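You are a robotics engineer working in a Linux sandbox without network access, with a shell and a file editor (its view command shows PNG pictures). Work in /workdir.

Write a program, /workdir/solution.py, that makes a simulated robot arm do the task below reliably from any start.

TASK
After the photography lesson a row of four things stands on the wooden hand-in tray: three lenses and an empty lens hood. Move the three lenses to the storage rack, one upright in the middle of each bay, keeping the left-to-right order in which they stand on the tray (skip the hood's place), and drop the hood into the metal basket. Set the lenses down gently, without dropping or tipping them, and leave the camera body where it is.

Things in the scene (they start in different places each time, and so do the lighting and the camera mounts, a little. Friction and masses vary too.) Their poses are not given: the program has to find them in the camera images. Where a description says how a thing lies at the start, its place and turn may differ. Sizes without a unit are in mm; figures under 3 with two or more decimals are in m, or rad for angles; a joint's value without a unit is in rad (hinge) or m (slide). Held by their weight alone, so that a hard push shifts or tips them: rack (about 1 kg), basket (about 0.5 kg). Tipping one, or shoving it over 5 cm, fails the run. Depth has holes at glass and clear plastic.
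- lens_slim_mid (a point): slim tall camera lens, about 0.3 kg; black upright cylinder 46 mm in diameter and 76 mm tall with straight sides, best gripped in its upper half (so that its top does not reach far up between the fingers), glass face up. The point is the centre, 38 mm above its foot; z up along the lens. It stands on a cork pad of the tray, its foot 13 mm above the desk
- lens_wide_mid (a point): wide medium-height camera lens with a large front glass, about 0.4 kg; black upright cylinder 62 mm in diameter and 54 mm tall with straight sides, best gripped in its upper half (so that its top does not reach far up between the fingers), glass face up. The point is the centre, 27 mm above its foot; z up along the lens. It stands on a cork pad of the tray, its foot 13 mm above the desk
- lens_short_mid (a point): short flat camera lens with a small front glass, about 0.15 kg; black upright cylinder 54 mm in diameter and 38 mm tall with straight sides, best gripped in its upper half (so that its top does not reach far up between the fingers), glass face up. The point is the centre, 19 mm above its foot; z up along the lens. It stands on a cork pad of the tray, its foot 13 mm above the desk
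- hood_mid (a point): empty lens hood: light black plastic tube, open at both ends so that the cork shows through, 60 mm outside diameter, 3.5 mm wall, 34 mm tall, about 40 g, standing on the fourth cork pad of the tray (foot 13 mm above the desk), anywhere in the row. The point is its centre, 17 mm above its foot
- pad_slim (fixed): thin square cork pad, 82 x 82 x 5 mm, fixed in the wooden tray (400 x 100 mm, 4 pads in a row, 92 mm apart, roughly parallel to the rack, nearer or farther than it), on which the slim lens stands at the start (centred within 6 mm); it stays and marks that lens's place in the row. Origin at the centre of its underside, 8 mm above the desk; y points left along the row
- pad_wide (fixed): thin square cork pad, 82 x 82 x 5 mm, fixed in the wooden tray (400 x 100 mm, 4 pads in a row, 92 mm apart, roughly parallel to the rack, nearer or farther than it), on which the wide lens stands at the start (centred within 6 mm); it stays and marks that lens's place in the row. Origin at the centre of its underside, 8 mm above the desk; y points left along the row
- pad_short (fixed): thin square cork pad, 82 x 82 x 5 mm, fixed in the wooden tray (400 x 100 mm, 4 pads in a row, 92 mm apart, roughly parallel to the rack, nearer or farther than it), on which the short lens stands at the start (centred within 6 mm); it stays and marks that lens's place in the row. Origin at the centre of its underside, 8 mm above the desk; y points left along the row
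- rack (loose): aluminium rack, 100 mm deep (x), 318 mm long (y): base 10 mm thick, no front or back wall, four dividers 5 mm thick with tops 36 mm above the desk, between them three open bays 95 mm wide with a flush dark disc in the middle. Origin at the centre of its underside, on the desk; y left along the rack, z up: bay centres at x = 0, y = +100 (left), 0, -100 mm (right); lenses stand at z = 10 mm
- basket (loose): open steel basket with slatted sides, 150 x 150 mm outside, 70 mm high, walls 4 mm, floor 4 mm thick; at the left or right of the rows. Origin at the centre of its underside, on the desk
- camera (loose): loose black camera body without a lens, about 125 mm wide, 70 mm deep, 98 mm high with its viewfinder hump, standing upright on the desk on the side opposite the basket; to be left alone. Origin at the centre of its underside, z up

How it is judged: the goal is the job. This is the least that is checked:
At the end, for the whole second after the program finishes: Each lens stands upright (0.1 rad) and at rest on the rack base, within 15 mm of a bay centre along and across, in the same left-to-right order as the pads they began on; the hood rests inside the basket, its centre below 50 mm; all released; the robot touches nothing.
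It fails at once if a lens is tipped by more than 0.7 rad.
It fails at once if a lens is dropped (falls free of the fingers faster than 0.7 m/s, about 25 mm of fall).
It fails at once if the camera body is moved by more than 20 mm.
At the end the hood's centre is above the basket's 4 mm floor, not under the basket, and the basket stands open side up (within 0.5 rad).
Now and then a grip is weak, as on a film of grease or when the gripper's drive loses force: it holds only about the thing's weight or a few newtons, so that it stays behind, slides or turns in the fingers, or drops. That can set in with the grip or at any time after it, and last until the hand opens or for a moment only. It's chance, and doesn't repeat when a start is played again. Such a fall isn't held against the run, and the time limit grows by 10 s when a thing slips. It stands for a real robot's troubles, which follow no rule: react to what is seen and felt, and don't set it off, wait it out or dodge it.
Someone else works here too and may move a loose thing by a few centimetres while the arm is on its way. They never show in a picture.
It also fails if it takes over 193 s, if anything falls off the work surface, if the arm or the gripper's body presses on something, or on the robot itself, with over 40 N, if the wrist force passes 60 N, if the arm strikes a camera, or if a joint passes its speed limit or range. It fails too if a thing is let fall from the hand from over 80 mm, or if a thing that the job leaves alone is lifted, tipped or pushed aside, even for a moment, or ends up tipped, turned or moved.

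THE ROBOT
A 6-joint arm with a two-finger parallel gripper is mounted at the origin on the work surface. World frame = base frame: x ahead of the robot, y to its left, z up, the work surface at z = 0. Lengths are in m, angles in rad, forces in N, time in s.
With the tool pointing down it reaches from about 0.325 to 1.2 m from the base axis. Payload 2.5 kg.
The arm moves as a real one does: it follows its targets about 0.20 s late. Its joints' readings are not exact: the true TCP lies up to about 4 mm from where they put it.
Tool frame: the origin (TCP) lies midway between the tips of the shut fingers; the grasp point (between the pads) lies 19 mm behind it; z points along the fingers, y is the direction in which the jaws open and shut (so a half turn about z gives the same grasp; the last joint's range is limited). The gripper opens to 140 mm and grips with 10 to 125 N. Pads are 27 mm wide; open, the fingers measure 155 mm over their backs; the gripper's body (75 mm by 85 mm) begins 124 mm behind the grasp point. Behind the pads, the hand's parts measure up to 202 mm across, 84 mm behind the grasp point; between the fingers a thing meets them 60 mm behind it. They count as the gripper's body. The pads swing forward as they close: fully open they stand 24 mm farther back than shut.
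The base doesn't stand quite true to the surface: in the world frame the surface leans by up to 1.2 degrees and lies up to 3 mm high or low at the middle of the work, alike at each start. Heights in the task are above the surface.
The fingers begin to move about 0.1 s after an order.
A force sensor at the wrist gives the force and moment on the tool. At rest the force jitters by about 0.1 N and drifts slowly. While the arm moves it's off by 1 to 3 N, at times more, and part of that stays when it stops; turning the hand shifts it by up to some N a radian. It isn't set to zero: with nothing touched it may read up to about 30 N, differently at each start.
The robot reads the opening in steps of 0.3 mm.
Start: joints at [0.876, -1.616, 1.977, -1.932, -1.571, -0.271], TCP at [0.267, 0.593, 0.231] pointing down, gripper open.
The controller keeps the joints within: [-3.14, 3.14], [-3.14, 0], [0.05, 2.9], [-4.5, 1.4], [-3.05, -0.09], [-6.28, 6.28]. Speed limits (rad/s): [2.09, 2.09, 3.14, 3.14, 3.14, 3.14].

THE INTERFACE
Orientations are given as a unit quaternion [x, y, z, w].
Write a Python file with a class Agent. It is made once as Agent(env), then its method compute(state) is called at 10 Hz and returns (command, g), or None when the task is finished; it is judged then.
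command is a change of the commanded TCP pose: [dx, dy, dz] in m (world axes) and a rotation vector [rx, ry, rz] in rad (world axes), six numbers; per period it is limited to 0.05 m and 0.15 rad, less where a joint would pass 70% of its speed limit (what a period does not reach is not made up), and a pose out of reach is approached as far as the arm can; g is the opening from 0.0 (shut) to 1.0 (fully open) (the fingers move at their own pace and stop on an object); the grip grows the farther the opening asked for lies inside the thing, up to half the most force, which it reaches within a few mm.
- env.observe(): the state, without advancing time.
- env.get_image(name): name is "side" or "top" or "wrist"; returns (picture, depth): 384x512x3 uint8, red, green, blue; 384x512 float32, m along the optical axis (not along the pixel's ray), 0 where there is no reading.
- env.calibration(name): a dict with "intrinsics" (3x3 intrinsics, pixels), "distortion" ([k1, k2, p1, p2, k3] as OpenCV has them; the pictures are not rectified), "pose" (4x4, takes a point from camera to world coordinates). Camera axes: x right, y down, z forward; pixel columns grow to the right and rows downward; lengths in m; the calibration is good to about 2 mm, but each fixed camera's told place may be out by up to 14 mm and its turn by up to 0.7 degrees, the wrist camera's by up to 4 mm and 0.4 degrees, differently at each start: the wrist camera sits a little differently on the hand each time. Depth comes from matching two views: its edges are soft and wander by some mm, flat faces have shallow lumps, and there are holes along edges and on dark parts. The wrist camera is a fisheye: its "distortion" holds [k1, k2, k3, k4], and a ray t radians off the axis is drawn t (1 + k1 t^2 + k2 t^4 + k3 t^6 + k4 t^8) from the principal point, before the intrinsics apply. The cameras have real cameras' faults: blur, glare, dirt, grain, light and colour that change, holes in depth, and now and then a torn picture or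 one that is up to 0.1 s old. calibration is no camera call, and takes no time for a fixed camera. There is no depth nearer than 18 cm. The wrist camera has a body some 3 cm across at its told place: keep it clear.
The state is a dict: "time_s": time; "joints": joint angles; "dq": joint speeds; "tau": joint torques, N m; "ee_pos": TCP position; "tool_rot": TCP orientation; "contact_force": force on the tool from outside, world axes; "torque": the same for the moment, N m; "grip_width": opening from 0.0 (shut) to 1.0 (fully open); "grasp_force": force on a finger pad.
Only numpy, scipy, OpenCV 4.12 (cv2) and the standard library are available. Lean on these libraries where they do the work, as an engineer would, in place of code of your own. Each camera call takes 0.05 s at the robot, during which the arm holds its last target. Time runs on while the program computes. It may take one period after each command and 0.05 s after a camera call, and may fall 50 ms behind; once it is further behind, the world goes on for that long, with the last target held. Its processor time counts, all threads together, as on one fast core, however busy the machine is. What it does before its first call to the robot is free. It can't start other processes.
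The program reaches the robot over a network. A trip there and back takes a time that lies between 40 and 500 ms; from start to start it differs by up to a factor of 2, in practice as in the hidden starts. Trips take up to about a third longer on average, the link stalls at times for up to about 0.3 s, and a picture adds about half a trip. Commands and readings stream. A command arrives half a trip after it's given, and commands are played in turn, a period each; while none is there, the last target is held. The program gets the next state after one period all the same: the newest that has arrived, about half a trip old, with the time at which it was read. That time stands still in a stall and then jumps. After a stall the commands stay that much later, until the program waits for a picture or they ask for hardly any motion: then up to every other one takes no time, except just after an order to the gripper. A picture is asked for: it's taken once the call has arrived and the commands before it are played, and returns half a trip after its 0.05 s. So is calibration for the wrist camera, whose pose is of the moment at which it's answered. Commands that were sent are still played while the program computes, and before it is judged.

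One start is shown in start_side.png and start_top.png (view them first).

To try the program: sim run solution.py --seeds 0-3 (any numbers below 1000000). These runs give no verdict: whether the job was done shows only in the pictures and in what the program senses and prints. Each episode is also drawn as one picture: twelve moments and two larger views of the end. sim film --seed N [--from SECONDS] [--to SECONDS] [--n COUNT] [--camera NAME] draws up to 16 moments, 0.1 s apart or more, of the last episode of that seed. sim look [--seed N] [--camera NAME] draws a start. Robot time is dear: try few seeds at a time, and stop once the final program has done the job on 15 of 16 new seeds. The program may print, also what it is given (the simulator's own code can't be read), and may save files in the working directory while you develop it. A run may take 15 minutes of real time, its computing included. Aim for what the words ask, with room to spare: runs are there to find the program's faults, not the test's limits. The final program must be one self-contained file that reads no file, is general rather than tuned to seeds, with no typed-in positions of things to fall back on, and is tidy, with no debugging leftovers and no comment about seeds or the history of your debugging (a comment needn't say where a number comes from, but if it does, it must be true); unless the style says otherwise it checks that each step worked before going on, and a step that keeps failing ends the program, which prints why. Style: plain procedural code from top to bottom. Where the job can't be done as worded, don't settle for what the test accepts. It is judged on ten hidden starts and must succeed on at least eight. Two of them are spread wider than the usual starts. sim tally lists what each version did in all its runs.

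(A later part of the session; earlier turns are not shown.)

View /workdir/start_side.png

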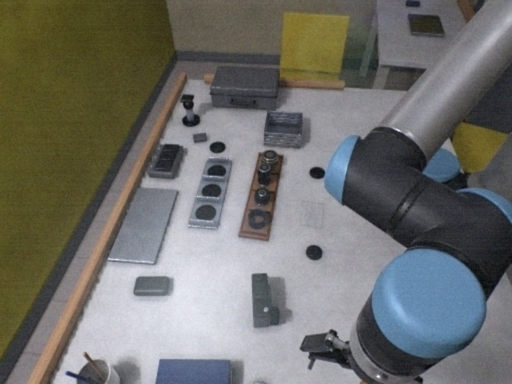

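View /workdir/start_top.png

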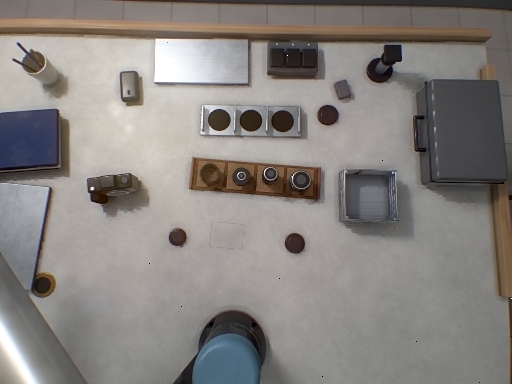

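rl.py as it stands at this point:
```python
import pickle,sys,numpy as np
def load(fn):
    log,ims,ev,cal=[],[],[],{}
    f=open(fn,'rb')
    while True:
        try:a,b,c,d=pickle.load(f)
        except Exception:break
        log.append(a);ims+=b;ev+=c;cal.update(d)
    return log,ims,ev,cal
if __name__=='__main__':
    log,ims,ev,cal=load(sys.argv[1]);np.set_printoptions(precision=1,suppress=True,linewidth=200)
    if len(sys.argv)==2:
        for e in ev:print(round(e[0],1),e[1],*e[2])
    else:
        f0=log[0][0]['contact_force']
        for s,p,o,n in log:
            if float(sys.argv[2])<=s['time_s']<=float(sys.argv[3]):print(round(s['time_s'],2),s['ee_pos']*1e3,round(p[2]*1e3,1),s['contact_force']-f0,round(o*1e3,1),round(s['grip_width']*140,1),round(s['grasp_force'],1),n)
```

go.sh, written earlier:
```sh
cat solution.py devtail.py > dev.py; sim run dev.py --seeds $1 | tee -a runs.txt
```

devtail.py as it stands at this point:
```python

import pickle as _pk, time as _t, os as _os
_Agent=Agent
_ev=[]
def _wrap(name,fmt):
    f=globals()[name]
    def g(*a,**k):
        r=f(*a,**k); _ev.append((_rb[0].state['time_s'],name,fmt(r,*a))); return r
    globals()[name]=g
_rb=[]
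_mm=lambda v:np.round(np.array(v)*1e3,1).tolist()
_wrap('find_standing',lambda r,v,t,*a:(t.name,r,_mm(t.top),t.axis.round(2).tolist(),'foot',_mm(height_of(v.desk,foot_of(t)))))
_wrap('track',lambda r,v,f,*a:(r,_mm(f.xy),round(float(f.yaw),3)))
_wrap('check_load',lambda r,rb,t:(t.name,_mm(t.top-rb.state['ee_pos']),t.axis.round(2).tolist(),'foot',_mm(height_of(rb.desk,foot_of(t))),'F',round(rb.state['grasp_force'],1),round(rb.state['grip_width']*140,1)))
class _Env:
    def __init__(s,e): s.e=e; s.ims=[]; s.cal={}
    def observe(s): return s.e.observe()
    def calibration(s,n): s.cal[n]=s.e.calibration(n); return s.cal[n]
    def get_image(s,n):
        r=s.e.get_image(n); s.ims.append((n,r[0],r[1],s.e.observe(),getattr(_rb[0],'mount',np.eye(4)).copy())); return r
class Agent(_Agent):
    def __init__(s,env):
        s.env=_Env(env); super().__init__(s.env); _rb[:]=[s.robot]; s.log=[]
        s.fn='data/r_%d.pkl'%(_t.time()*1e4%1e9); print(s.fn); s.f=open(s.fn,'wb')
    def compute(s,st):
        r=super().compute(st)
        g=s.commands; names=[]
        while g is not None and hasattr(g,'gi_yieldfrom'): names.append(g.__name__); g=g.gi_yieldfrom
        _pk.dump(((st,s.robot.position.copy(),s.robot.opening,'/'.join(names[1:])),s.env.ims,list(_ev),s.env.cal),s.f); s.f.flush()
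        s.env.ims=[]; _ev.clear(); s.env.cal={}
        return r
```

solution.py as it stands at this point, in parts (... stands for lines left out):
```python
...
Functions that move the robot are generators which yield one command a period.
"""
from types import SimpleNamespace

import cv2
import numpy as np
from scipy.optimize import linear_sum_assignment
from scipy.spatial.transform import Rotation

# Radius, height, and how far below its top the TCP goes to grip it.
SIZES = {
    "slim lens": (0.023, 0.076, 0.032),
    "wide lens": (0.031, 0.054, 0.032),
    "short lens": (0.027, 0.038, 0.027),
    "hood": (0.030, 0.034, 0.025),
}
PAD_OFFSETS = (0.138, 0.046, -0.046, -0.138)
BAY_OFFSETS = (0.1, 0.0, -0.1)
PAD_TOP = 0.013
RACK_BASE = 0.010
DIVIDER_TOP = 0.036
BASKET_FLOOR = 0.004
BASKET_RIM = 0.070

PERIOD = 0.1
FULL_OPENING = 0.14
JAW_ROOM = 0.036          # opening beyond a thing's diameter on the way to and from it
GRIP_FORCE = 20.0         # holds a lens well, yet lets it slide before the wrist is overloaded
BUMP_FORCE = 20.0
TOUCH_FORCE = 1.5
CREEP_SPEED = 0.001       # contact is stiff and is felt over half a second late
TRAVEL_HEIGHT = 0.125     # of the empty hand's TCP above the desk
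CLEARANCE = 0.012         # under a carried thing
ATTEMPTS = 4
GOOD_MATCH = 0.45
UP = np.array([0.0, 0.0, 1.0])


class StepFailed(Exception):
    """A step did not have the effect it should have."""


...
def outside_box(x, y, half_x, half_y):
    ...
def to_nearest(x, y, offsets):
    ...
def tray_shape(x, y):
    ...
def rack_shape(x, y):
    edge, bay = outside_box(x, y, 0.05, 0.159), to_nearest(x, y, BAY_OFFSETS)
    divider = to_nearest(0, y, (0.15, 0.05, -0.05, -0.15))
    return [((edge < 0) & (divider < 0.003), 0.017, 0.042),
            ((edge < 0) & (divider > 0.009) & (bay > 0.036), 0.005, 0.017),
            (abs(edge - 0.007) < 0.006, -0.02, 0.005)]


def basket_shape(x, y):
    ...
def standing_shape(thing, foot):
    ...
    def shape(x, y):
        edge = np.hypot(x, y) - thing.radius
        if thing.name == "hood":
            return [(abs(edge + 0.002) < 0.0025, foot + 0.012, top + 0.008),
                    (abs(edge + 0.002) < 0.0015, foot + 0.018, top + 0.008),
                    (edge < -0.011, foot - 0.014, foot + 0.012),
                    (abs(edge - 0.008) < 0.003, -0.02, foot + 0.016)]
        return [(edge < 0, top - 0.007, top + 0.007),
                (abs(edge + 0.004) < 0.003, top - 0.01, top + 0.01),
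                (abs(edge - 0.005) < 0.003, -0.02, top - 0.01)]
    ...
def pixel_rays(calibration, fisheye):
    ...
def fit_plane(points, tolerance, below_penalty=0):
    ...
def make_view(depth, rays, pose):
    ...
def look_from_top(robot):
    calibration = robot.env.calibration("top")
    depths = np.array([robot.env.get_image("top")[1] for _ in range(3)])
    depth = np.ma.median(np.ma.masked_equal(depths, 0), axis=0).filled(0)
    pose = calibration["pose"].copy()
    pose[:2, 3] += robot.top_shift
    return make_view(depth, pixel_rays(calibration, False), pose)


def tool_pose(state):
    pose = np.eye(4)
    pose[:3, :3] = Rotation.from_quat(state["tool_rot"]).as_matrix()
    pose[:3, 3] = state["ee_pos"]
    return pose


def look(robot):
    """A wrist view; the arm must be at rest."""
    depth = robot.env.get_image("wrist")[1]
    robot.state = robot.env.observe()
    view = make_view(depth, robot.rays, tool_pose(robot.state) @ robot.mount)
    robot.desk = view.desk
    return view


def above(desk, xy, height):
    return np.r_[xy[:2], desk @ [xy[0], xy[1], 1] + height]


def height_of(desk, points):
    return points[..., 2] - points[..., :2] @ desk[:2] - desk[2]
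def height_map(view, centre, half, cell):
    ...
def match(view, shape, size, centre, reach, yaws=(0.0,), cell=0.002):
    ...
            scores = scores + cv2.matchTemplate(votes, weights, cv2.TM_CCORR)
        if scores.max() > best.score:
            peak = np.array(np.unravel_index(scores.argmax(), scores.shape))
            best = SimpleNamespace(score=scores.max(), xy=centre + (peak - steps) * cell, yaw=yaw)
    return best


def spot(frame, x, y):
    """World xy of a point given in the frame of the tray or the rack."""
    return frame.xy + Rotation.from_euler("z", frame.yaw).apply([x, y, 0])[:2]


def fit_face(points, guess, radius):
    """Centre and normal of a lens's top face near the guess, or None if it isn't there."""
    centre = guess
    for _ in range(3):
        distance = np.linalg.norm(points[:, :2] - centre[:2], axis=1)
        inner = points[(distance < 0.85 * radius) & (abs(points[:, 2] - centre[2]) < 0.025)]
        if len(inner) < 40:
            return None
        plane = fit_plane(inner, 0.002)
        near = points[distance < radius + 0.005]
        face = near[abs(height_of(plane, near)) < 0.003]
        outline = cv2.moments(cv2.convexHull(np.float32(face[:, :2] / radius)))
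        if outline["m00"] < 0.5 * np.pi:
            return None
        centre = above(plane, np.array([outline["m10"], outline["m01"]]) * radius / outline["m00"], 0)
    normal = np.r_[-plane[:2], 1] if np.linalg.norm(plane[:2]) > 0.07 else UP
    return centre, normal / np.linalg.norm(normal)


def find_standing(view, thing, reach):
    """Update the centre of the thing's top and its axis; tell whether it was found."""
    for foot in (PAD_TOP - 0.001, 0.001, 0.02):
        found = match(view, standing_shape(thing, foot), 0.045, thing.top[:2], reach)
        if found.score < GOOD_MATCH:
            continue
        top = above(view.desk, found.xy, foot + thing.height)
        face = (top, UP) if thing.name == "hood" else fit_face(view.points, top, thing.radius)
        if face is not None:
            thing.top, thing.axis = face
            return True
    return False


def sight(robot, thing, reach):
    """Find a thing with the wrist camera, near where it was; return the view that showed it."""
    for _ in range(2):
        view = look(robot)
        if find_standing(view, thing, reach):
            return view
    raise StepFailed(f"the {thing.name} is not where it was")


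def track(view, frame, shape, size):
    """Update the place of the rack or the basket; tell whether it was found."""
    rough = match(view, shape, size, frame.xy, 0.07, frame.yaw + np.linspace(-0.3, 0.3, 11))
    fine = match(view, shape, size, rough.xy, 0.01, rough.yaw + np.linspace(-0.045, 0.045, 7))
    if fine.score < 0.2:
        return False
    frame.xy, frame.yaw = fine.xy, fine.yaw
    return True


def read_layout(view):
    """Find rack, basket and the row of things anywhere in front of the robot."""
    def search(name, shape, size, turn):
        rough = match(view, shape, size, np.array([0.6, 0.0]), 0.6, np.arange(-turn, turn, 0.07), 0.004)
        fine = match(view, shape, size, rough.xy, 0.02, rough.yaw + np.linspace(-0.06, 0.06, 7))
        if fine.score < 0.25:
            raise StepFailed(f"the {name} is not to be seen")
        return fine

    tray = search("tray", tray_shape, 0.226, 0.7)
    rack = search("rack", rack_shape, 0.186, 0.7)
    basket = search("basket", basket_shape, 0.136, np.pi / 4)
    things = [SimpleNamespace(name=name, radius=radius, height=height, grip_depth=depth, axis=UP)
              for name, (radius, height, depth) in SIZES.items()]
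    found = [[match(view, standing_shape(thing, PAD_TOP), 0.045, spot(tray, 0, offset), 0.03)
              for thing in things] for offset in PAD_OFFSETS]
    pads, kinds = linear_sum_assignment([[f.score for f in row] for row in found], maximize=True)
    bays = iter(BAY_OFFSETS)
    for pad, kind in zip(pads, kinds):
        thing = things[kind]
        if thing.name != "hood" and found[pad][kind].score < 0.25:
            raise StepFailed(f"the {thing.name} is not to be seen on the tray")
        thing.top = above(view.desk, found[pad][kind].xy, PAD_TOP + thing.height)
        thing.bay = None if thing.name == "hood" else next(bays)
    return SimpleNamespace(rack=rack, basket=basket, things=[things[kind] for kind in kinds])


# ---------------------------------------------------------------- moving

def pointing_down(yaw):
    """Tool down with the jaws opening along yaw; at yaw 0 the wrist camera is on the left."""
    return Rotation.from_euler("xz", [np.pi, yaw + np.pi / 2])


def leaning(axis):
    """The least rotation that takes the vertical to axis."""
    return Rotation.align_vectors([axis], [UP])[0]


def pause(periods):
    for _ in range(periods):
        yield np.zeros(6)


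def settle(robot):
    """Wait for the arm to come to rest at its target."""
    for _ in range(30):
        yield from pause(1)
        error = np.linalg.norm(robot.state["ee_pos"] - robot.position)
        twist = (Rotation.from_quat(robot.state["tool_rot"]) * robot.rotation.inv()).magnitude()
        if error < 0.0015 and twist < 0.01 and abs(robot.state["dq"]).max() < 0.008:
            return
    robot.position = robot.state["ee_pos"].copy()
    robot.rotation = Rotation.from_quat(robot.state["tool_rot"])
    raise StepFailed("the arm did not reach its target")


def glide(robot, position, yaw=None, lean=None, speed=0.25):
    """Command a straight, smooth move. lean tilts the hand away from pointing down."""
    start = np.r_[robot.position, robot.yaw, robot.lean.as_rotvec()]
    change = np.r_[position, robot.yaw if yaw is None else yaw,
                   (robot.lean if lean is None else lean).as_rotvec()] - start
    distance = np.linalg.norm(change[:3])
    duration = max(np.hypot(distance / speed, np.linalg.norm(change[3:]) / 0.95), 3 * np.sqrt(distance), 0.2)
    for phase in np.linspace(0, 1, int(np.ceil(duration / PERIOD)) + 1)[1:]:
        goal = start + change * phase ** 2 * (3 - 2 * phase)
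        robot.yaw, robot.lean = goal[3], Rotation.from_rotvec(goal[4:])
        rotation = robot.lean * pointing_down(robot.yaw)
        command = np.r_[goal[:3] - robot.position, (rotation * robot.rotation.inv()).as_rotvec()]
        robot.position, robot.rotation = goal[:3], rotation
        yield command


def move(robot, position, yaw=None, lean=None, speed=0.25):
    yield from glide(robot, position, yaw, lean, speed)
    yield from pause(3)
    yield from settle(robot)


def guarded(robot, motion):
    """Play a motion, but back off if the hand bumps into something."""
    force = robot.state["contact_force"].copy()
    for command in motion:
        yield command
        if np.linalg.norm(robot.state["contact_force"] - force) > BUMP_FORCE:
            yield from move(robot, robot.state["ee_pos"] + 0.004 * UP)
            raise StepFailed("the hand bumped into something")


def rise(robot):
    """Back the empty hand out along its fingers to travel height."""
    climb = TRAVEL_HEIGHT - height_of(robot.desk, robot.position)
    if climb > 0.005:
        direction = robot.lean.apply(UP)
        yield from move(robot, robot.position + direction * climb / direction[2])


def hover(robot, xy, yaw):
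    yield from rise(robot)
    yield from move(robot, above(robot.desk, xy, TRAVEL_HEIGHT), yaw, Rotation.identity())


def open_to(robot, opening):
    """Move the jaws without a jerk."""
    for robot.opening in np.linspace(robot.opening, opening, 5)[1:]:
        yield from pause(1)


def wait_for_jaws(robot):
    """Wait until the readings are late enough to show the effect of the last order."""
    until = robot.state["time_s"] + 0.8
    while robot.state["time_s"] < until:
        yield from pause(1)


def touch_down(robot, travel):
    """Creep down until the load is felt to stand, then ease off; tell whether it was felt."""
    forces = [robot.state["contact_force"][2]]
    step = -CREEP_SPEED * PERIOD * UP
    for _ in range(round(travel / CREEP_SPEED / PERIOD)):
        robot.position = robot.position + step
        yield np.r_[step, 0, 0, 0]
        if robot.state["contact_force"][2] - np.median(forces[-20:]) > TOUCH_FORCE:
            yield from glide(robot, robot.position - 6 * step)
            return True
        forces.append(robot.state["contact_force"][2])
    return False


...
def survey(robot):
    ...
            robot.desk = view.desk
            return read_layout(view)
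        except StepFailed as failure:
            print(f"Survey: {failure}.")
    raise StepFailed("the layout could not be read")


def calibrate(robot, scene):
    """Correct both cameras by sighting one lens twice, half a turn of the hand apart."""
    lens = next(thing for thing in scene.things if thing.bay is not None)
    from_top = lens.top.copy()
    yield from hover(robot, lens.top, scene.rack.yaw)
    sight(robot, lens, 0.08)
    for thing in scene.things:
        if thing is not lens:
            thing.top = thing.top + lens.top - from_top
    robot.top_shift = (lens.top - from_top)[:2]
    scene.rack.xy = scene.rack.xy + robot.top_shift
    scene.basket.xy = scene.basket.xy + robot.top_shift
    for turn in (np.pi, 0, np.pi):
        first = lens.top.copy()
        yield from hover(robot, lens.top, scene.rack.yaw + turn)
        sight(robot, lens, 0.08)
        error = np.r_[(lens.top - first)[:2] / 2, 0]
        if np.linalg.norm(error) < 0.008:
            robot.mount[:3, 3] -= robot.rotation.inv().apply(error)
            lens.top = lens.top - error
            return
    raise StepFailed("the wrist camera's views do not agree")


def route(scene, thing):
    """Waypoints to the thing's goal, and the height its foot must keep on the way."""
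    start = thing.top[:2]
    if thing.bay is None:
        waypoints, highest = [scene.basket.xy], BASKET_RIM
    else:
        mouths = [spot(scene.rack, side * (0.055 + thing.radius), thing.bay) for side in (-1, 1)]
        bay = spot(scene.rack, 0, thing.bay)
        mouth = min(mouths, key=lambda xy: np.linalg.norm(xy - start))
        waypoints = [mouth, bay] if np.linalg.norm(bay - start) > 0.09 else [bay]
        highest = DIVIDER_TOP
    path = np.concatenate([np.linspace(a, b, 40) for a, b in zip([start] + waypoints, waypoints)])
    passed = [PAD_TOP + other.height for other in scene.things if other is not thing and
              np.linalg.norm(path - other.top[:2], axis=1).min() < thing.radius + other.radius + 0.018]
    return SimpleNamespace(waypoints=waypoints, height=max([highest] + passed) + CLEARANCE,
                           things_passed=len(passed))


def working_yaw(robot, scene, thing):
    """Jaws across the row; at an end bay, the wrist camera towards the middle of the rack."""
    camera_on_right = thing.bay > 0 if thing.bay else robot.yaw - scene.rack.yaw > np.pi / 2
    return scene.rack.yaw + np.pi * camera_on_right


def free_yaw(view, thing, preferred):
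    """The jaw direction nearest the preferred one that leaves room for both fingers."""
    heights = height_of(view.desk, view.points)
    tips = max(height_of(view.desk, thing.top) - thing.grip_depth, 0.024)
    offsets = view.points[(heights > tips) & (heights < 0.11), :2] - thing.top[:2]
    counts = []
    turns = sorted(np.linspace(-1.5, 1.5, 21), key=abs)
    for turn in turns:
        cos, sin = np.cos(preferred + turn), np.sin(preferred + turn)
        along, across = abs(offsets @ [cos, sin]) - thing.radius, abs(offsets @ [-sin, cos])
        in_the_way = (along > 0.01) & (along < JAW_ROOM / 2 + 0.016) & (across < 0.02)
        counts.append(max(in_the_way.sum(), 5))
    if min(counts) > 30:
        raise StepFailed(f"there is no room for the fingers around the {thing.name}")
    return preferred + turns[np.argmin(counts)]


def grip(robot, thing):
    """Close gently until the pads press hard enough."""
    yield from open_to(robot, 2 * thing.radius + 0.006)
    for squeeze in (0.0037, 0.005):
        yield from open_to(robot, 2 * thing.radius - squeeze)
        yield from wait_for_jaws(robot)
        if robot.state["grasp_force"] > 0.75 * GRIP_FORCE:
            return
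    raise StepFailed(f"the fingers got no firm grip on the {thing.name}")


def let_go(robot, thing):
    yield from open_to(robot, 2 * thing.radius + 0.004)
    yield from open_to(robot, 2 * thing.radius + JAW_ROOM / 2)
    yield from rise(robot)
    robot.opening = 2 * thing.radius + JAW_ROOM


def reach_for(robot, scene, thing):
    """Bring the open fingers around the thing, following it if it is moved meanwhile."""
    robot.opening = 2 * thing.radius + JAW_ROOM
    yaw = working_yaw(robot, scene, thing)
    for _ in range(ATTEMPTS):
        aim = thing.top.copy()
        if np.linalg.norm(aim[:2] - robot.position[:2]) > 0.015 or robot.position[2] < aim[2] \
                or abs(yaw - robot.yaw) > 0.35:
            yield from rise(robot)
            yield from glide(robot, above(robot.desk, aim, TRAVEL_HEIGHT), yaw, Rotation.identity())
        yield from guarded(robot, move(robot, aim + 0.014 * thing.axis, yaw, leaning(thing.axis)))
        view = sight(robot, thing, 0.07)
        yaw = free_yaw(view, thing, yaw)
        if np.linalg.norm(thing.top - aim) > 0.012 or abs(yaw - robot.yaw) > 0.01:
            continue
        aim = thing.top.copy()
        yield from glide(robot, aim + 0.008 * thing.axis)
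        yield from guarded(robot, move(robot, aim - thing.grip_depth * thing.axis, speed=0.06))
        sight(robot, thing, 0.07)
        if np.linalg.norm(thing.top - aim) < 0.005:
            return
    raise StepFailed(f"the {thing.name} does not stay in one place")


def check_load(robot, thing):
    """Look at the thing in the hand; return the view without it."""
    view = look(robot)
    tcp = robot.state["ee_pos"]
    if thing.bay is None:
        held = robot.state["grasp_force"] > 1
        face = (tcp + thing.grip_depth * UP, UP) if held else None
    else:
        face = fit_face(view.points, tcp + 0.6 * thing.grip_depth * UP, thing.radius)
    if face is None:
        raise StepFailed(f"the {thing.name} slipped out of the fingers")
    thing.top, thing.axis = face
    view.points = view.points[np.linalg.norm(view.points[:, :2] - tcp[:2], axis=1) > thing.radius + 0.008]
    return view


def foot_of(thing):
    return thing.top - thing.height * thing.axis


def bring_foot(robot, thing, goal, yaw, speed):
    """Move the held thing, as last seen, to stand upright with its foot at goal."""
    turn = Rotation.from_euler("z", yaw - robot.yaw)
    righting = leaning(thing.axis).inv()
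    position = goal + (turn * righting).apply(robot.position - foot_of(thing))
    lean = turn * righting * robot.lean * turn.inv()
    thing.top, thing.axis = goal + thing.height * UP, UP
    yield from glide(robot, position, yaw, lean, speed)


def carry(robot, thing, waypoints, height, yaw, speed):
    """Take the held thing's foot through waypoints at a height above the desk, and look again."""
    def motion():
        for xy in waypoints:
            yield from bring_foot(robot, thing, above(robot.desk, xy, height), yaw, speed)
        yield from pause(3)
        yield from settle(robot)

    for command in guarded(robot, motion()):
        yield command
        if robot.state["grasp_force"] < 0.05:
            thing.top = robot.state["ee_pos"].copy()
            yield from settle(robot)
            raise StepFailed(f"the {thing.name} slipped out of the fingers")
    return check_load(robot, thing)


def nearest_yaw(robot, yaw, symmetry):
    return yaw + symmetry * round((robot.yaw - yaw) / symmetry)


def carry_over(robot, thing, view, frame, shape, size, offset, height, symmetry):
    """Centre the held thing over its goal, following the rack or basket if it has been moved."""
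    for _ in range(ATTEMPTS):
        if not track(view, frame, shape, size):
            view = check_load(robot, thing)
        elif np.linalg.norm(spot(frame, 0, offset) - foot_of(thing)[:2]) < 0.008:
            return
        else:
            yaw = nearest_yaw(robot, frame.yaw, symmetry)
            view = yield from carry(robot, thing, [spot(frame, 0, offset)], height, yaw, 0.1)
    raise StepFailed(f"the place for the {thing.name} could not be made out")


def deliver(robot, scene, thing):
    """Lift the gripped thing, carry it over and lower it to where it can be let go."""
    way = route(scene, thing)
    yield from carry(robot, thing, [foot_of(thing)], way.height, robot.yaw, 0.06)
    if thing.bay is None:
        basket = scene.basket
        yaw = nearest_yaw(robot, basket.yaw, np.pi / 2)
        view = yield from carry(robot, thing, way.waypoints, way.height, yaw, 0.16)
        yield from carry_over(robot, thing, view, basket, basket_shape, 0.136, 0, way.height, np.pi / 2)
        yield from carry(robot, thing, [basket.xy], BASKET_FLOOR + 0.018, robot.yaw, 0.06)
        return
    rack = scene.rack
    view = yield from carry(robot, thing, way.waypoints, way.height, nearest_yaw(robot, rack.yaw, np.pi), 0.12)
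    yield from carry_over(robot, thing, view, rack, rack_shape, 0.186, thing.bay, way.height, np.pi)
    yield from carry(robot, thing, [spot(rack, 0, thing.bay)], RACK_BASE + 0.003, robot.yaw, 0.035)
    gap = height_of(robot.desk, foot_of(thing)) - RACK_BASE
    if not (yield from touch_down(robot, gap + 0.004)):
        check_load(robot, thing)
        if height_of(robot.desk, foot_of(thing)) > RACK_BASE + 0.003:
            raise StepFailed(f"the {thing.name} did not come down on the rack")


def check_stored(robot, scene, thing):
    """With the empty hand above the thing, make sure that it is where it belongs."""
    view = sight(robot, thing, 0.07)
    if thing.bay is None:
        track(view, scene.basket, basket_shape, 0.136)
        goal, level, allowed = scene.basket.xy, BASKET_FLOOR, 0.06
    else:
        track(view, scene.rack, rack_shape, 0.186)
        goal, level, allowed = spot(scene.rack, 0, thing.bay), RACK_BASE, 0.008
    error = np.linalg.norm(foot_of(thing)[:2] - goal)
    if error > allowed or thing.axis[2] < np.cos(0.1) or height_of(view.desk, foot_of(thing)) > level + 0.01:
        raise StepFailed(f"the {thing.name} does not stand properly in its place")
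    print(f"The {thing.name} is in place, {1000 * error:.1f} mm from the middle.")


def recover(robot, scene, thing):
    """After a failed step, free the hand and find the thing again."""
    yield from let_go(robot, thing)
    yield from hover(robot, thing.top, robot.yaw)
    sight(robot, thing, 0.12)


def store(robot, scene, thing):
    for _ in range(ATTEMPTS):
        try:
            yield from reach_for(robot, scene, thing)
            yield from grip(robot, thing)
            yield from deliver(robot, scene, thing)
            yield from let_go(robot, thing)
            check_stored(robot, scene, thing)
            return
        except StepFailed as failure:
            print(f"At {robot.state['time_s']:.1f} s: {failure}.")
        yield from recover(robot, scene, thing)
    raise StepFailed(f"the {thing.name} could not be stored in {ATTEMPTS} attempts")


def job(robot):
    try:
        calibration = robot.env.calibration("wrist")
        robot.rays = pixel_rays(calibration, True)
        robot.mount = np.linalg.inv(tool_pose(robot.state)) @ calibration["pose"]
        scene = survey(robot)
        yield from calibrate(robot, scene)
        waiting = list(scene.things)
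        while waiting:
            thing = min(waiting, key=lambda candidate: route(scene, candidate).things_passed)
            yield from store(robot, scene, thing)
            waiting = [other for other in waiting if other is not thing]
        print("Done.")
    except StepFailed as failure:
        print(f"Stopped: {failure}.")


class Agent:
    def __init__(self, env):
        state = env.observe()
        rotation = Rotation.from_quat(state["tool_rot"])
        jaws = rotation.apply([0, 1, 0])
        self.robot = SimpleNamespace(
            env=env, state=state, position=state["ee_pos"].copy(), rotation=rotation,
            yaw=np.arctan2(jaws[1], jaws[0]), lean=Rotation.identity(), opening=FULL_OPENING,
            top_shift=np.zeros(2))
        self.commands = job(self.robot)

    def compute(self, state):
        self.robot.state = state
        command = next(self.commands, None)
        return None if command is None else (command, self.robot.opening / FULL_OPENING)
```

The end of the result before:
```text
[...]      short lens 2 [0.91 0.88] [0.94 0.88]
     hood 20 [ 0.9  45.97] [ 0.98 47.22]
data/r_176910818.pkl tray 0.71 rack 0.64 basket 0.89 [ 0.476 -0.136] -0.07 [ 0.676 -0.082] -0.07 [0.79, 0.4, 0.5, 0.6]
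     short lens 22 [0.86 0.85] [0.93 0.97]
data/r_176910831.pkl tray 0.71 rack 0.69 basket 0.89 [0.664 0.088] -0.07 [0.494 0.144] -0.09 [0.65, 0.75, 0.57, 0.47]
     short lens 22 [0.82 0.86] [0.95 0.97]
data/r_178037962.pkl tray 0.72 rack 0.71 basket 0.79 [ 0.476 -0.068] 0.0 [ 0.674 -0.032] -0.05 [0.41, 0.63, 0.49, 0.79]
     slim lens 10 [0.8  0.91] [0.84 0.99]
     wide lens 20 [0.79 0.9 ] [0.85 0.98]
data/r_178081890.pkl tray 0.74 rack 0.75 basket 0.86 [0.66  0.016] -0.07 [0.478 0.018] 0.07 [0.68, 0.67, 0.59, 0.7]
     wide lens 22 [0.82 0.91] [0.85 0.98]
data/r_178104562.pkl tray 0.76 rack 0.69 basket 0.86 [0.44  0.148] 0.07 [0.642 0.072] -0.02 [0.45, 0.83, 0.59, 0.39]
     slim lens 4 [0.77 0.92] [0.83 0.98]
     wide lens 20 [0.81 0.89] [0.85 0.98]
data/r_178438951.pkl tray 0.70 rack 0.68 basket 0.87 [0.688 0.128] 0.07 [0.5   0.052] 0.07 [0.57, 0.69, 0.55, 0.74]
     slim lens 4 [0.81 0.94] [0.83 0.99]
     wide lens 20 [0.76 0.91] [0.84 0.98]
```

```bash
cd /workdir; python3 - <<'E'
s=open('solution.py').read()
def cut(a,b,new):
    global s
    i=s.index(a);j=s.index(b,i);s=s[:i]+new+s[j:]
s=s.replace("from scipy.spatial.transform","from scipy.spatial import KDTree\nfrom scipy.spatial.transform")
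s=s.replace("PAD_TOP = 0.013\n","DIVIDER_OFFSETS = (0.15, 0.05, -0.05, -0.15)\nPAD_TOP = 0.013\n").replace("to_nearest(0, y, (0.15, 0.05, -0.05, -0.15))","to_nearest(0, y, DIVIDER_OFFSETS)")
s=s.replace("JAW_ROOM = 0.036 ","JAW_ROOM = 0.04  ")
cut("GRIP_FORCE = ","BUMP_FORCE","SQUEEZE = 0.0039          # opening asked for inside a thing: about 25 N on each pad\nFIRM_GRIP = 17.0\n")
cut("def spot(","def fit_face",'''def spot(frame, x, y):
    """World xy of points given in the frame of the tray, the rack or the basket."""
    cos, sin = np.cos(frame.yaw), np.sin(frame.yaw)
    return frame.xy + np.stack([x * cos - y * sin, x * sin + y * cos], axis=-1)


def local(frame, points):
    """The x and y of world points in the frame of the tray, the rack or the basket."""
    cos, sin = np.cos(frame.yaw), np.sin(frame.yaw)
    offsets = points[..., :2] - frame.xy
    return offsets @ [cos, sin], offsets @ [-sin, cos]


def foot_of(thing):
    return thing.top - thing.height * thing.axis


def goal_of(thing):
    return spot(thing.home, 0, thing.bay)


''')
cut("def fit_face","# ---------------------------------------------------------------- moving",'''def fit_face(points, guess, radius):
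    """Centre and normal of a lens's flat top near the guess, or None if it isn't there."""
    centre = guess
    for _ in range(3):
        distance = np.linalg.norm(points[:, :2] - centre[:2], axis=1)
        inner = points[(distance < 0.8 * radius) & (abs(points[:, 2] - centre[2]) < 0.025)]
        if len(inner) < 40:
            return None
        plane = fit_plane(inner, 0.002)
        near = points[distance < radius + 0.005]
        face = near[abs(height_of(plane, near)) < 0.003]
        outline = cv2.moments(cv2.convexHull(np.float32(face[:, :2] / radius)))
        if outline["m00"] < 0.5 * np.pi:
            return None
        centre = above(plane, np.array([outline["m10"], outline["m01"]]) * radius / outline["m00"], 0)
    slope = np.linalg.norm(plane[:2])
    if slope > 0.8 or np.mean(abs(height_of(plane, inner)) < 0.002) < 0.78:
        return None
    normal = np.r_[-plane[:2], 1] if slope > 0.07 else UP
    return centre, normal / np.linalg.norm(normal)


def fit_rim(points, guess, radius):
    """Centre and normal of the hood's rim above or below the guess, or None if it isn't there."""
    distance = np.linalg.norm(points[:, :2] - guess[:2], axis=1)
    wall = points[(abs(distance - radius + 0.003) < 0.003) & (abs(points[:, 2] - guess[2]) < 0.02)]
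    if len(wall) < 20:
        return None
    return np.r_[guess[:2], np.percentile(wall[:, 2], 80)], UP


def fit_top(view, thing, guess):
    """Update the centre of the thing's top and its axis; tell whether they were found."""
    top = (fit_face if thing.is_lens else fit_rim)(view.points, guess, thing.radius)
    if top is None or height_of(view.desk, top[0]) < thing.height - 0.006:
        return False
    thing.top, thing.axis = top
    return True


def find_standing(view, thing, reach, feet=(PAD_TOP - 0.001, 0.001)):
    """Look for the thing upright near where it was, with its foot at one of the given heights."""
    for foot in feet:
        found = match(view, standing_shape(thing, foot), 0.045, thing.top[:2], reach)
        if found.score > 0.58 and fit_top(view, thing, above(view.desk, found.xy, foot + thing.height)):
            return True
    return False


def track(view, frame, least_score):
    """Update the place of the rack or the basket; tell whether it was found."""
    rough = match(view, frame.shape, frame.size, frame.xy, 0.06, frame.yaw + np.linspace(-0.3, 0.3, 11))
    if rough.score < 0.7 * least_score:
        return False
    fine = match(view, frame.shape, frame.size, rough.xy, 0.01, rough.yaw + np.linspace(-0.045, 0.045, 7))
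    if fine.score < least_score:
        return False
    frame.xy, frame.yaw = fine.xy, fine.yaw
    return True


def refresh(view, scene, busy_with=None):
    """Note the present places of whatever else shows clearly, since it may have been moved."""
    track(view, scene.rack, 0.5)
    track(view, scene.basket, 0.5)
    for thing in scene.things:
        if thing is not busy_with:
            find_standing(view, thing, 0.04, feet=(PAD_TOP - 0.001,))


def obstacles(scene, thing):
    """Points (x, y, height above the desk) all over everything that stands up, except the thing."""
    x, y = np.mgrid[-0.16:0.1601:0.005, -0.16:0.1601:0.005].reshape(2, -1)
    dividers = (abs(x) < 0.051) & (to_nearest(0, y, DIVIDER_OFFSETS) < 0.001)
    walls = abs(outside_box(x, y, 0.0725, 0.0725)) < 0.003
    parts = [(spot(scene.rack, x[dividers], y[dividers]), DIVIDER_TOP),
             (spot(scene.basket, x[walls], y[walls]), BASKET_RIM)]
    for other in scene.things:
        if other is not thing:
            disc = np.c_[x, y][np.hypot(x, y) < other.radius + 0.001]
            parts.append((other.top[:2] + disc, PAD_TOP + other.height))
    return np.vstack([np.c_[xy, np.full(len(xy), top)] for xy, top in parts] + [scene.clutter])


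def find_fallen(view, scene, thing):
    """Look for a thing that doesn't stand level: the biggest heap that nothing known accounts for."""
    heights = height_of(view.desk, view.points)
    raised = np.c_[view.points[:, :2], heights][(heights > 0.023) & (heights < 0.105)]
    raised = raised[np.linalg.norm(raised[:, :2] - thing.top[:2], axis=1) < 0.16]
    known = obstacles(scene, thing)
    distance, nearest = KDTree(known[:, :2]).query(raised[:, :2])
    heap = raised[(distance > 0.01) | (raised[:, 2] > known[nearest, 2] + 0.008)]
    if len(heap) < 60:
        return False
    crowd = KDTree(heap[:, :2]).query_ball_point(heap[:, :2], 0.045, return_length=True)
    heap = heap[np.linalg.norm(heap[:, :2] - heap[crowd.argmax(), :2], axis=1) < 0.065]
    if len(heap) < 60:
        return False
    summit = np.percentile(heap[:, 2], 97)
    upper = heap[heap[:, 2] > summit - 0.025]
    if thing.is_lens:
        guess = above(view.desk, np.median(upper, axis=0), np.median(upper[:, 2]))
        if fit_top(view, thing, guess):
            return True
        thing.top = guess
        return False
    centre, sides, degrees = cv2.minAreaRect(np.float32(upper[:, :2]))
    thing.top, thing.axis = above(view.desk, np.array(centre), summit), UP
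    thing.narrow_way = np.radians(degrees + 90 * (sides[1] < sides[0]))
    return True


def sight(robot, scene, thing):
    """Find a thing near where it was with the wrist camera; return the view, or None."""
    thing.narrow_way = None
    for attempt in range(2):
        view = look(robot)
        refresh(view, scene, thing)
        if find_standing(view, thing, 0.1 if thing.handled else 0.06):
            return view
        if attempt and thing.handled and find_fallen(view, scene, thing):
            return view
    return None


def find_frame(view, name, shape, size):
    """Find the tray, the rack or the basket anywhere in front of the robot."""
    rough = match(view, shape, size, np.array([REACH / 2, 0]), REACH / 2, np.arange(-0.77, 0.78, 0.07), 0.004)
    fine = match(view, shape, size, rough.xy, 0.02, rough.yaw + np.linspace(-0.06, 0.06, 7))
    if fine.score < 0.35:
        raise StepFailed(f"the {name} is not to be seen")
    return SimpleNamespace(name=name, shape=shape, size=size, xy=fine.xy, yaw=fine.yaw)


def read_layout(view):
    """Rack, basket, the things from left to right with their goals, and the clutter around them."""
    tray = find_frame(view, "tray", tray_shape, 0.226)
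    rack = find_frame(view, "rack", rack_shape, 0.186)
    basket = find_frame(view, "basket", basket_shape, 0.136)
    things = [SimpleNamespace(name=name, is_lens=name != "hood", radius=radius, height=height,
                              grip_depth=depth, axis=UP, handled=False, narrow_way=None)
              for name, (radius, height, depth) in SIZES.items()]
    found = [[match(view, standing_shape(thing, PAD_TOP), 0.045, spot(tray, 0, offset), 0.02)
              for thing in things] for offset in PAD_OFFSETS]
    pads, kinds = linear_sum_assignment([[f.score for f in row] for row in found], maximize=True)
    bays = iter(BAY_OFFSETS)
    for pad, kind in zip(pads, kinds):
        thing = things[kind]
        if found[pad][kind].score < 0.15:
            raise StepFailed(f"the {thing.name} is not to be seen on the tray")
        thing.top = above(view.desk, found[pad][kind].xy, PAD_TOP + thing.height)
        thing.home, thing.bay = (rack, next(bays)) if thing.is_lens else (basket, 0.0)

    heights = height_of(view.desk, view.points)
    other = (heights > 0.016) & (heights < 0.12)
    for frame, half_x, half_y in ((tray, 0.085, 0.22), (rack, 0.07, 0.18), (basket, 0.11, 0.11)):
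        other &= outside_box(*local(frame, view.points), half_x, half_y) > 0
    return SimpleNamespace(rack=rack, basket=basket, things=[things[kind] for kind in kinds],
                           clutter=np.c_[view.points[other, :2], heights[other]])


''')
s=s.replace('if thing.name == "hood":\n            return [(abs','if not thing.is_lens:\n            return [(abs').replace("GOOD_MATCH = 0.45\n","").replace("FULL_OPENING = 0.14\n","REACH = 1.2\nFULL_OPENING = 0.14\n")
cut('    pose = calibration["pose"].copy()','\n\ndef tool_pose','    return make_view(depth, pixel_rays(calibration, False), calibration["pose"])\n')
cut("def look(robot)","def above",'''def look(robot):
    """A wrist view; the arm must be at rest."""
    depth = robot.env.get_image("wrist")[1]
    robot.state = robot.env.observe()
    view = make_view(depth, robot.rays, tool_pose(robot.state) @ robot.mount)
    robot.desk = view.desk
    return view


''')
cut("def rise(","def open_to",'''def rise(robot):
    """Back the empty hand out along its fingers to travel height."""
    climb = TRAVEL_HEIGHT - height_of(robot.desk, robot.position)
    if climb > 0.005:
        direction = robot.lean.apply(UP)
        yield from glide(robot, robot.position + direction * climb / direction[2])


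def travel(robot, xy, yaw):
    yield from rise(robot)
    yield from glide(robot, above(robot.desk, xy, TRAVEL_HEIGHT), yaw, Rotation.identity())


def hover(robot, xy, yaw):
    yield from travel(robot, xy, yaw)
    yield from settle(robot)


''')
s=s.replace("    yield from pause(3)\n    yield from settle(robot)\n\n\ndef guarded","    yield from settle(robot)\n\n\ndef guarded").replace('''target."""
    for _ in range(30):''','''target."""
    yield from pause(3)
    for _ in range(30):''')
s=s.replace("def touch_down(robot, travel)","def touch_down(robot, distance)").replace("round(travel / CREEP","round(distance / CREEP")
cut("def calibrate(","class Agent",'''def calibrate(robot, scene):
    """Correct both cameras by sighting one lens twice, half a turn of the hand apart."""
    lens = next(thing for thing in scene.things if thing.is_lens)
    from_top = {thing.name: thing.top.copy() for thing in scene.things}
    sightings = {}
    for turn in (0, np.pi, 0, np.pi):
        yield from hover(robot, lens.top, scene.rack.yaw + turn)
        view = look(robot)
        if find_standing(view, lens, 0.08):
            sightings[turn] = lens.top
        if len(sightings) == 2 and np.linalg.norm(sightings[0] - sightings[np.pi]) < 0.018:
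            break
    else:
        raise StepFailed(f"the wrist camera's views of the {lens.name} do not agree")
    error = (sightings[turn] - sightings[np.pi - turn]) * [0.5, 0.5, 0]
    robot.mount[:3, 3] -= robot.rotation.inv().apply(error)
    view.points -= error

    seen = [thing for thing in scene.things if find_standing(view, thing, 0.05)] or [lens]
    shift = np.median([thing.top - from_top[thing.name] for thing in seen], axis=0)
    for thing in scene.things:
        if thing.name not in [other.name for other in seen]:
            thing.top = above(view.desk, thing.top + shift, PAD_TOP + thing.height)
    scene.rack.xy += shift[:2]
    scene.basket.xy += shift[:2]
    scene.clutter[:, :2] += shift[:2]


def route(scene, thing):
    """Waypoints to the thing's goal, and the height its foot must keep on the way.

    A lens enters its bay by an open end, so that it is never above a divider.
    """
    start, waypoints = thing.top[:2], [goal_of(thing)]
    if thing.is_lens and np.linalg.norm(goal_of(thing) - start) > 0.09:
        side = np.sign(local(scene.rack, start)[0])
        waypoints.insert(0, spot(scene.rack, side * (0.055 + thing.radius), thing.bay))
    path = np.concatenate([np.linspace(a, b, 60) for a, b in zip([start] + waypoints, waypoints)])
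    known = obstacles(scene, thing)
    distance = KDTree(path).query(known[:, :2], distance_upper_bound=thing.radius + 0.018)[0]
    least = DIVIDER_TOP if thing.is_lens else BASKET_RIM
    highest = known[np.isfinite(distance), 2].max(initial=least)
    return SimpleNamespace(waypoints=waypoints, height=highest + CLEARANCE, detour=highest - least)


def nearest_yaw(yaw, target, symmetry):
    """The equivalent of yaw that lies nearest to target."""
    return yaw + symmetry * round((target - yaw) / symmetry)


def working_yaw(robot, scene, thing):
    """Jaws across the row; at an end bay, the wrist camera towards the middle of the rack."""
    camera_on_right = thing.bay > 0 if thing.bay else robot.yaw - scene.rack.yaw > np.pi / 2
    return scene.rack.yaw + np.pi * camera_on_right


def grip_depth(robot, thing):
    """A hood that doesn't stand level is gripped as low as the ground allows."""
    if thing.narrow_way is None:
        return thing.grip_depth
    return min(0.04, height_of(robot.desk, thing.top) - PAD_TOP - 0.005)


def grip_yaw(robot, scene, thing):
    """The jaw direction nearest the working one that leaves room for both fingers."""
    preferred = working_yaw(robot, scene, thing)
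    turns = sorted(np.linspace(-1.5, 1.5, 21), key=abs)
    if thing.narrow_way is not None:
        preferred = nearest_yaw(thing.narrow_way, preferred, np.pi)
        turns = [0, np.pi / 2] + turns
    known = obstacles(scene, thing)
    tips = thing.top - grip_depth(robot, thing) * thing.axis
    known = known[known[:, 2] > height_of(robot.desk, tips)]
    for room, margin in ((JAW_ROOM, 0.006), (JAW_ROOM / 2, 0.003), (JAW_ROOM / 3, 0)):
        for turn in turns:
            along, across = local(SimpleNamespace(xy=tips[:2], yaw=preferred + turn), known)
            beside_fingers = outside_box(along, across, thing.radius + room / 2 + 0.012, 0.014)
            if not np.any((beside_fingers < margin) & (abs(along) > thing.radius - 0.005)):
                return preferred + turn, room
    raise StepFailed(f"there is no room for the fingers around the {thing.name}")


def reach_for(robot, scene, thing):
    """Bring the open fingers around the thing, following it if it is moved meanwhile."""
    for _ in range(ATTEMPTS):
        yaw, room = grip_yaw(robot, scene, thing)
        aim = thing.top
        yield from travel(robot, aim, yaw)
        robot.opening = 2 * thing.radius + room
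        yield from guarded(robot, move(robot, aim + 0.014 * thing.axis, yaw, leaning(thing.axis)))
        standing = thing.narrow_way is None and thing.axis[2] == 1
        if standing:
            view = look(robot)
            refresh(view, scene, thing)
            if not find_standing(view, thing, 0.06):
                raise StepFailed(f"the {thing.name} is not where it was")
            if np.linalg.norm(thing.top - aim) > 0.012 or abs(grip_yaw(robot, scene, thing)[0] - yaw) > 0.4:
                continue
            aim = thing.top
            yield from glide(robot, aim + 0.008 * thing.axis)
        yield from guarded(robot, move(robot, aim - grip_depth(robot, thing) * thing.axis, speed=0.06))
        if not standing or not find_standing(look(robot), thing, 0.06) or np.linalg.norm(thing.top - aim) < 0.005:
            return
    raise StepFailed(f"the {thing.name} does not stay in one place")


def holding(robot):
    """Whether something keeps the fingers from closing as far as asked."""
    blocked = robot.state["grip_width"] * FULL_OPENING > robot.opening + 0.0015
    return robot.gripping and (robot.state["grasp_force"] > 0.5 or blocked)


def grip(robot, thing):
    """Close gently on the thing; if the pads then press too weakly, open and close again."""
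    thing.handled = True
    width, wide_open = 2 * thing.radius, robot.opening
    for _ in range(3):
        yield from open_to(robot, width + 0.006)
        yield from open_to(robot, width - SQUEEZE)
        yield from wait_for_jaws(robot)
        robot.gripping = True
        if thing.narrow_way is not None and not holding(robot):
            yield from open_to(robot, thing.height - SQUEEZE)
            yield from wait_for_jaws(robot)
        if robot.state["grasp_force"] > FIRM_GRIP:
            return
        print(f"The grip on the {thing.name} is weak: {robot.state['grasp_force']:.1f} N.")
        robot.gripping = False
        yield from open_to(robot, wide_open)
        width -= 0.0007
    raise StepFailed(f"the fingers got no firm grip on the {thing.name}")


def let_go(robot, thing):
    """Open the fingers a little and back out."""
    robot.gripping = False
    yield from open_to(robot, max(robot.opening, 2 * thing.radius + 0.004))
    yield from open_to(robot, max(robot.opening, 2 * thing.radius + JAW_ROOM / 2))
    yield from rise(robot)
    robot.opening = FULL_OPENING
    yield from settle(robot)


def check_load(robot, thing):
    """See how the thing sits in the hand; return the view without it."""
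    for _ in range(2):
        view = look(robot)
        tcp = robot.state["ee_pos"]
        thing.top, thing.axis = tcp + 0.6 * thing.grip_depth * UP, UP
        if not holding(robot):
            raise StepFailed(f"the {thing.name} slipped out of the fingers")
        if thing.narrow_way is not None or fit_top(view, thing, thing.top) or not thing.is_lens:
            beside = np.linalg.norm(view.points[:, :2] - tcp[:2], axis=1) > thing.radius + 0.008
            view.points = view.points[beside]
            return view
    raise StepFailed(f"the top of the {thing.name} is not to be seen in the hand")


def bring_foot(robot, thing, waypoints, height, yaw, speed):
    """Move the held thing, as last seen, upright with its foot through the waypoints."""
    for xy in waypoints:
        goal = above(robot.desk, xy, height)
        turn = Rotation.from_euler("z", yaw - robot.yaw)
        righting = turn * leaning(thing.axis).inv()
        position = goal + righting.apply(robot.position - foot_of(thing))
        thing.top, thing.axis = goal + thing.height * UP, UP
        yield from glide(robot, position, yaw, righting * robot.lean * turn.inv(), speed)
    yield from settle(robot)


def carry(robot, thing, waypoints, height, yaw, speed):
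    """Move the held thing, stopping if it slips out or bumps, and then look at it again."""
    for command in guarded(robot, bring_foot(robot, thing, waypoints, height, yaw, speed)):
        yield command
        if not holding(robot):
            thing.top = robot.state["ee_pos"].copy()
            yield from rise(robot)
            raise StepFailed(f"the {thing.name} slipped out of the fingers")
    return check_load(robot, thing)


def lower(robot, thing, xy, level):
    """Bring the held thing to just above a surface; return the view from there."""
    return (yield from carry(robot, thing, [xy], level + 0.003, robot.yaw, 0.035))


def set_down(robot, thing, level):
    """Close the last gap between the held thing and a surface by feel."""
    gap = height_of(robot.desk, foot_of(thing)) - level
    if not (yield from touch_down(robot, gap + 0.003)):
        check_load(robot, thing)
        if height_of(robot.desk, foot_of(thing)) > level + 0.003:
            raise StepFailed(f"the {thing.name} did not come down")


def lift(robot, thing, height):
    """Lift the gripped thing; if a lens slides in the fingers, put it back to be gripped anew."""
    start, depth, upright = foot_of(thing), thing.top[2] - robot.position[2], thing.axis[2] == 1
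    level = height_of(robot.desk, start)
    if not upright:
        thing.top = thing.top + (height - level) * UP
        yield from glide(robot, robot.position + (height - level) * UP, speed=0.06)
    yield from carry(robot, thing, [start], height, robot.yaw, 0.06)
    slide = depth - (thing.top[2] - robot.position[2])
    if thing.is_lens and upright and slide > 0.005 and level < PAD_TOP + 0.003:
        yield from lower(robot, thing, start, level)
        yield from set_down(robot, thing, level)
        yield from let_go(robot, thing)
        raise StepFailed(f"the {thing.name} slid {1000 * slide:.0f} mm in the fingers")


def deliver(robot, scene, thing):
    """Take the gripped thing to where it can be let go, following its home if that is moved."""
    way, home = route(scene, thing), thing.home
    yield from lift(robot, thing, way.height)
    for _ in range(ATTEMPTS):
        if thing.is_lens:
            yaw, speed = working_yaw(robot, scene, thing), 0.12
        else:
            yaw, speed = nearest_yaw(home.yaw, robot.yaw, np.pi / 2), 0.16
        view = yield from carry(robot, thing, way.waypoints, way.height, yaw, speed)
        if track(view, home, 0.22) and np.linalg.norm(goal_of(thing) - foot_of(thing)[:2]) < 0.01:
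            break
        way.waypoints = [goal_of(thing)]
    else:
        raise StepFailed(f"the {home.name} could not be made out")
    if not thing.is_lens:
        yield from lower(robot, thing, goal_of(thing), BASKET_FLOOR + 0.01)
        return
    view = yield from lower(robot, thing, goal_of(thing), RACK_BASE)
    if track(view, home, 0.22) and np.linalg.norm(goal_of(thing) - foot_of(thing)[:2]) > 0.007:
        raise StepFailed(f"the {thing.name} is not over the middle of its bay")
    yield from set_down(robot, thing, RACK_BASE)


def is_stored(view, thing):
    """Whether the thing, just sighted in the view, rests where it belongs."""
    track(view, thing.home, 0.3)
    x, y = local(thing.home, foot_of(thing))
    if not thing.is_lens:
        return max(abs(x), abs(y)) < 0.06 and height_of(view.desk, thing.top) < BASKET_RIM + 0.005
    return (np.hypot(x, y - thing.bay) < 0.009 and thing.axis[2] > np.cos(0.1)
            and abs(height_of(view.desk, foot_of(thing)) - RACK_BASE) < 0.005)


def search(robot, scene, thing):
    """With the empty hand, find the thing from above; return the view that shows it."""
    for turn in (0, 0, np.pi):
        if turn or np.linalg.norm(thing.top[:2] - robot.position[:2]) > 0.01:
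            yield from hover(robot, thing.top, robot.yaw + (turn if robot.yaw < np.pi / 2 else -turn))
        view = sight(robot, scene, thing)
        if view and (turn or np.linalg.norm(thing.top[:2] - robot.position[:2]) < 0.04):
            return view
    raise StepFailed(f"the {thing.name} is lost or lies on its side")


def store(robot, scene, thing):
    for _ in range(ATTEMPTS):
        try:
            if holding(robot):
                check_load(robot, thing)
            else:
                yield from reach_for(robot, scene, thing)
                yield from grip(robot, thing)
            yield from deliver(robot, scene, thing)
        except StepFailed as failure:
            print(f"At {robot.state['time_s']:.1f} s {failure}.")
            if holding(robot):
                continue
        yield from let_go(robot, thing)
        view = yield from search(robot, scene, thing)
        if is_stored(view, thing):
            error = np.linalg.norm(foot_of(thing)[:2] - goal_of(thing))
            print(f"The {thing.name} is in the {thing.home.name}, {1000 * error:.0f} mm from its goal.")
            return
    raise StepFailed(f"the {thing.name} could not be stored in {ATTEMPTS} attempts")


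def misplaced_lenses(robot, scene):
    """Look over the whole rack; return the lenses that are not seen in the middle of their bays."""
    camera_on_right = robot.yaw - scene.rack.yaw > np.pi / 2
    yield from hover(robot, spot(scene.rack, 0, 0.08 if camera_on_right else -0.08),
                     scene.rack.yaw + np.pi * camera_on_right)
    lenses = [thing for thing in scene.things if thing.is_lens]
    for _ in range(2):
        if lenses:
            view = look(robot)
            lenses = [lens for lens in lenses if not (find_standing(view, lens, 0.06) and is_stored(view, lens))]
    return lenses


def job(robot):
    try:
        calibration = robot.env.calibration("wrist")
        robot.rays = pixel_rays(calibration, True)
        robot.mount = np.linalg.inv(tool_pose(robot.state)) @ calibration["pose"]
        scene = survey(robot)
        yield from calibrate(robot, scene)

        # Whatever need not be lifted over something else goes first.
        waiting = sorted(scene.things, key=lambda thing: not thing.is_lens)
        while waiting:
            easiest = np.argmin([route(scene, thing).detour for thing in waiting])
            yield from store(robot, scene, waiting.pop(easiest))

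        for lens in (yield from misplaced_lenses(robot, scene)):
            if not is_stored((yield from search(robot, scene, lens)), lens):
                yield from store(robot, scene, lens)
        print("Done: the lenses stand in the rack and the hood is in the basket.")
    except StepFailed as failure:
        print(f"Stopped: {failure}.")


''')
s=s.replace("top_shift=np.zeros(2))","gripping=False)")
open('solution.py','w').write(s)
E
python3 - <<'E'
s=open('/workdir/devtail.py').read()
s=s.replace("_ev.append((_rb[0].state['time_s'],name,fmt(r,*a)))","(k or a[2:]==(0.5,)) or _ev.append((_rb[0].state['time_s'],name,fmt(r,*a)))")
s=s.replace("_wrap('track',lambda r,v,f,*a:(r,","_wrap('find_fallen',lambda r,v,sc,t:(t.name,r,_mm(t.top),t.axis.round(2).tolist(),t.narrow_way))\n_wrap('track',lambda r,v,f,*a:(f.name,r,round(float(match(v,f.shape,f.size,f.xy,.004,[f.yaw]).score),2),")
open('/workdir/devtail.py','w').write(s)
E
time bash go.sh 2-3 | tee last.txt; for f in $(grep -o 'data/r_.*pkl' last.txt); do python3 rl.py $f; done
```

```text
seed 2: ran (113.96 s, 3.88 s of it while the program computed)
  peaks (forces smoothed over 0.04 s; joint_speed as a share of its limit): {'wrist_N': 9.52, 'joint_speed': 0.44}; upsets: ['rack was moved 19 mm at 16.1 s']
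  printed:
    data/r_185947951.pkl
    The short lens is in the rack, 4 mm from its goal.
    The slim lens is in the rack, 1 mm from its goal.
    The hood is in the basket, 0 mm from its goal.
    The wide lens is in the rack, 2 mm from its goal.
    Done: the lenses stand in the rack and the hood is in the basket.
seed 3: ran (111.43 s, 3.98 s of it while the program computed)
  peaks (forces smoothed over 0.04 s; joint_speed as a share of its limit): {'wrist_N': 10.54, 'joint_speed': 0.43}; upsets: ['rack was moved 25 mm at 5.6 s']
  printed:
    data/r_185947951.pkl
    The slim lens is in the rack, 1 mm from its goal.
    The wide lens is in the rack, 1 mm from its goal.
    The short lens is in the rack, 2 mm from its goal.
    The hood is in the basket, 0 mm from its goal.
    Done: the lenses stand in the rack and the hood is in the basket.
seed 2 drawn, picture: /workdir/pics/film_17_2.png
seed 3 drawn, picture: /workdir/pics/film_17_3.png
2 run

real	2m52.257s
user	0m0.052s
sys	0m0.022s
```

```bash
cd /workdir; rm data/r_185947951.pkl; sed -i "s|'data/r_%d.pkl'%(_t.time()\*1e4%1e9)|'data/r_%d_%s.pkl'%(_t.time()%1e6,_os.urandom(2).hex())|" devtail.py
cat > inject.py <<'E'

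_A2=Agent
class Agent(_A2):
    def __init__(s,env):
        super().__init__(env); s.done=set(); s.n=0; s.k=0; s.at=None
    def compute(s,st):
        r=super().compute(st)
        g=s.commands; names=[]; th=None
        while g is not None and hasattr(g,'gi_yieldfrom'):
            names.append(g.__name__)
            if g.__name__=='store': th=g.gi_frame.f_locals['thing']
            g=g.gi_yieldfrom
        if names[2:4]==['deliver','carry'] and th.name not in s.done and th.name in INJECT:
            if s.at is None: s.at=5+_os.urandom(1)[0]%16
            s.n+=1
            if s.n>=s.at: s.done.add(th.name); s.n=0; s.k=4; print('INJECT',th.name,s.at,st['time_s']); s.at=None
        if s.k and r: s.k-=1; return r[0],r[1]+.005/.14
        return r
E
cat > inj.sh <<'E'
(cat solution.py devtail.py; echo "INJECT=$2"; cat inject.py) > devi.py; sim run devi.py --seeds $1 | tee -a runs_inj.txt
E
time bash inj.sh 4-5 "['slim lens','hood','short lens']" | tee last.txt
```

```text
seed 4: ran (139.37 s, 5.35 s of it while the program computed)
  peaks (forces smoothed over 0.04 s; joint_speed as a share of its limit): {'wrist_N': 16.59, 'joint_speed': 0.44}
  printed:
    data/r_218776_0c2b.pkl
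    INJECT short lens 13 22.175
    At 24.0 s the short lens slipped out of the fingers.
    The short lens is in the rack, 5 mm from its goal.
    The wide lens is in the rack, 3 mm from its goal.
    INJECT slim lens 17 88.225
    At 90.0 s the slim lens slipped out of the fingers.
    The slim lens is in the rack, 5 mm from its goal.
    INJECT hood 16 124.7167
    The hood is in the basket, 3 mm from its goal.
    Done: the lenses stand in the rack and the hood is in the basket.
seed 5: ran (98.92 s, 4.27 s of it while the program computed)
  peaks (forces smoothed over 0.04 s; joint_speed as a share of its limit): {'wrist_N': 9.28, 'joint_speed': 0.44}
  printed:
    data/r_218776_b68d.pkl
    INJECT short lens 15 21.775
    At 23.6 s the short lens slipped out of the fingers.
    At 34.6 s the short lens slipped out of the fingers.
    The grip on the short lens is weak: 6.4 N.
    The short lens is in the rack, 2 mm from its goal.
    At 71.7 s the slim lens slipped out of the fingers.
    INJECT slim lens 17 83.8417
    At 85.4 s the slim lens slipped out of the fingers.
    Stopped: the slim lens is lost or lies on its side.
seed 4 drawn, picture: /workdir/pics/film_19_4.png
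seed 5 drawn, picture: /workdir/pics/film_19_5.png
2 run

real	3m51.298s
user	0m0.066s
sys	0m0.013s
```

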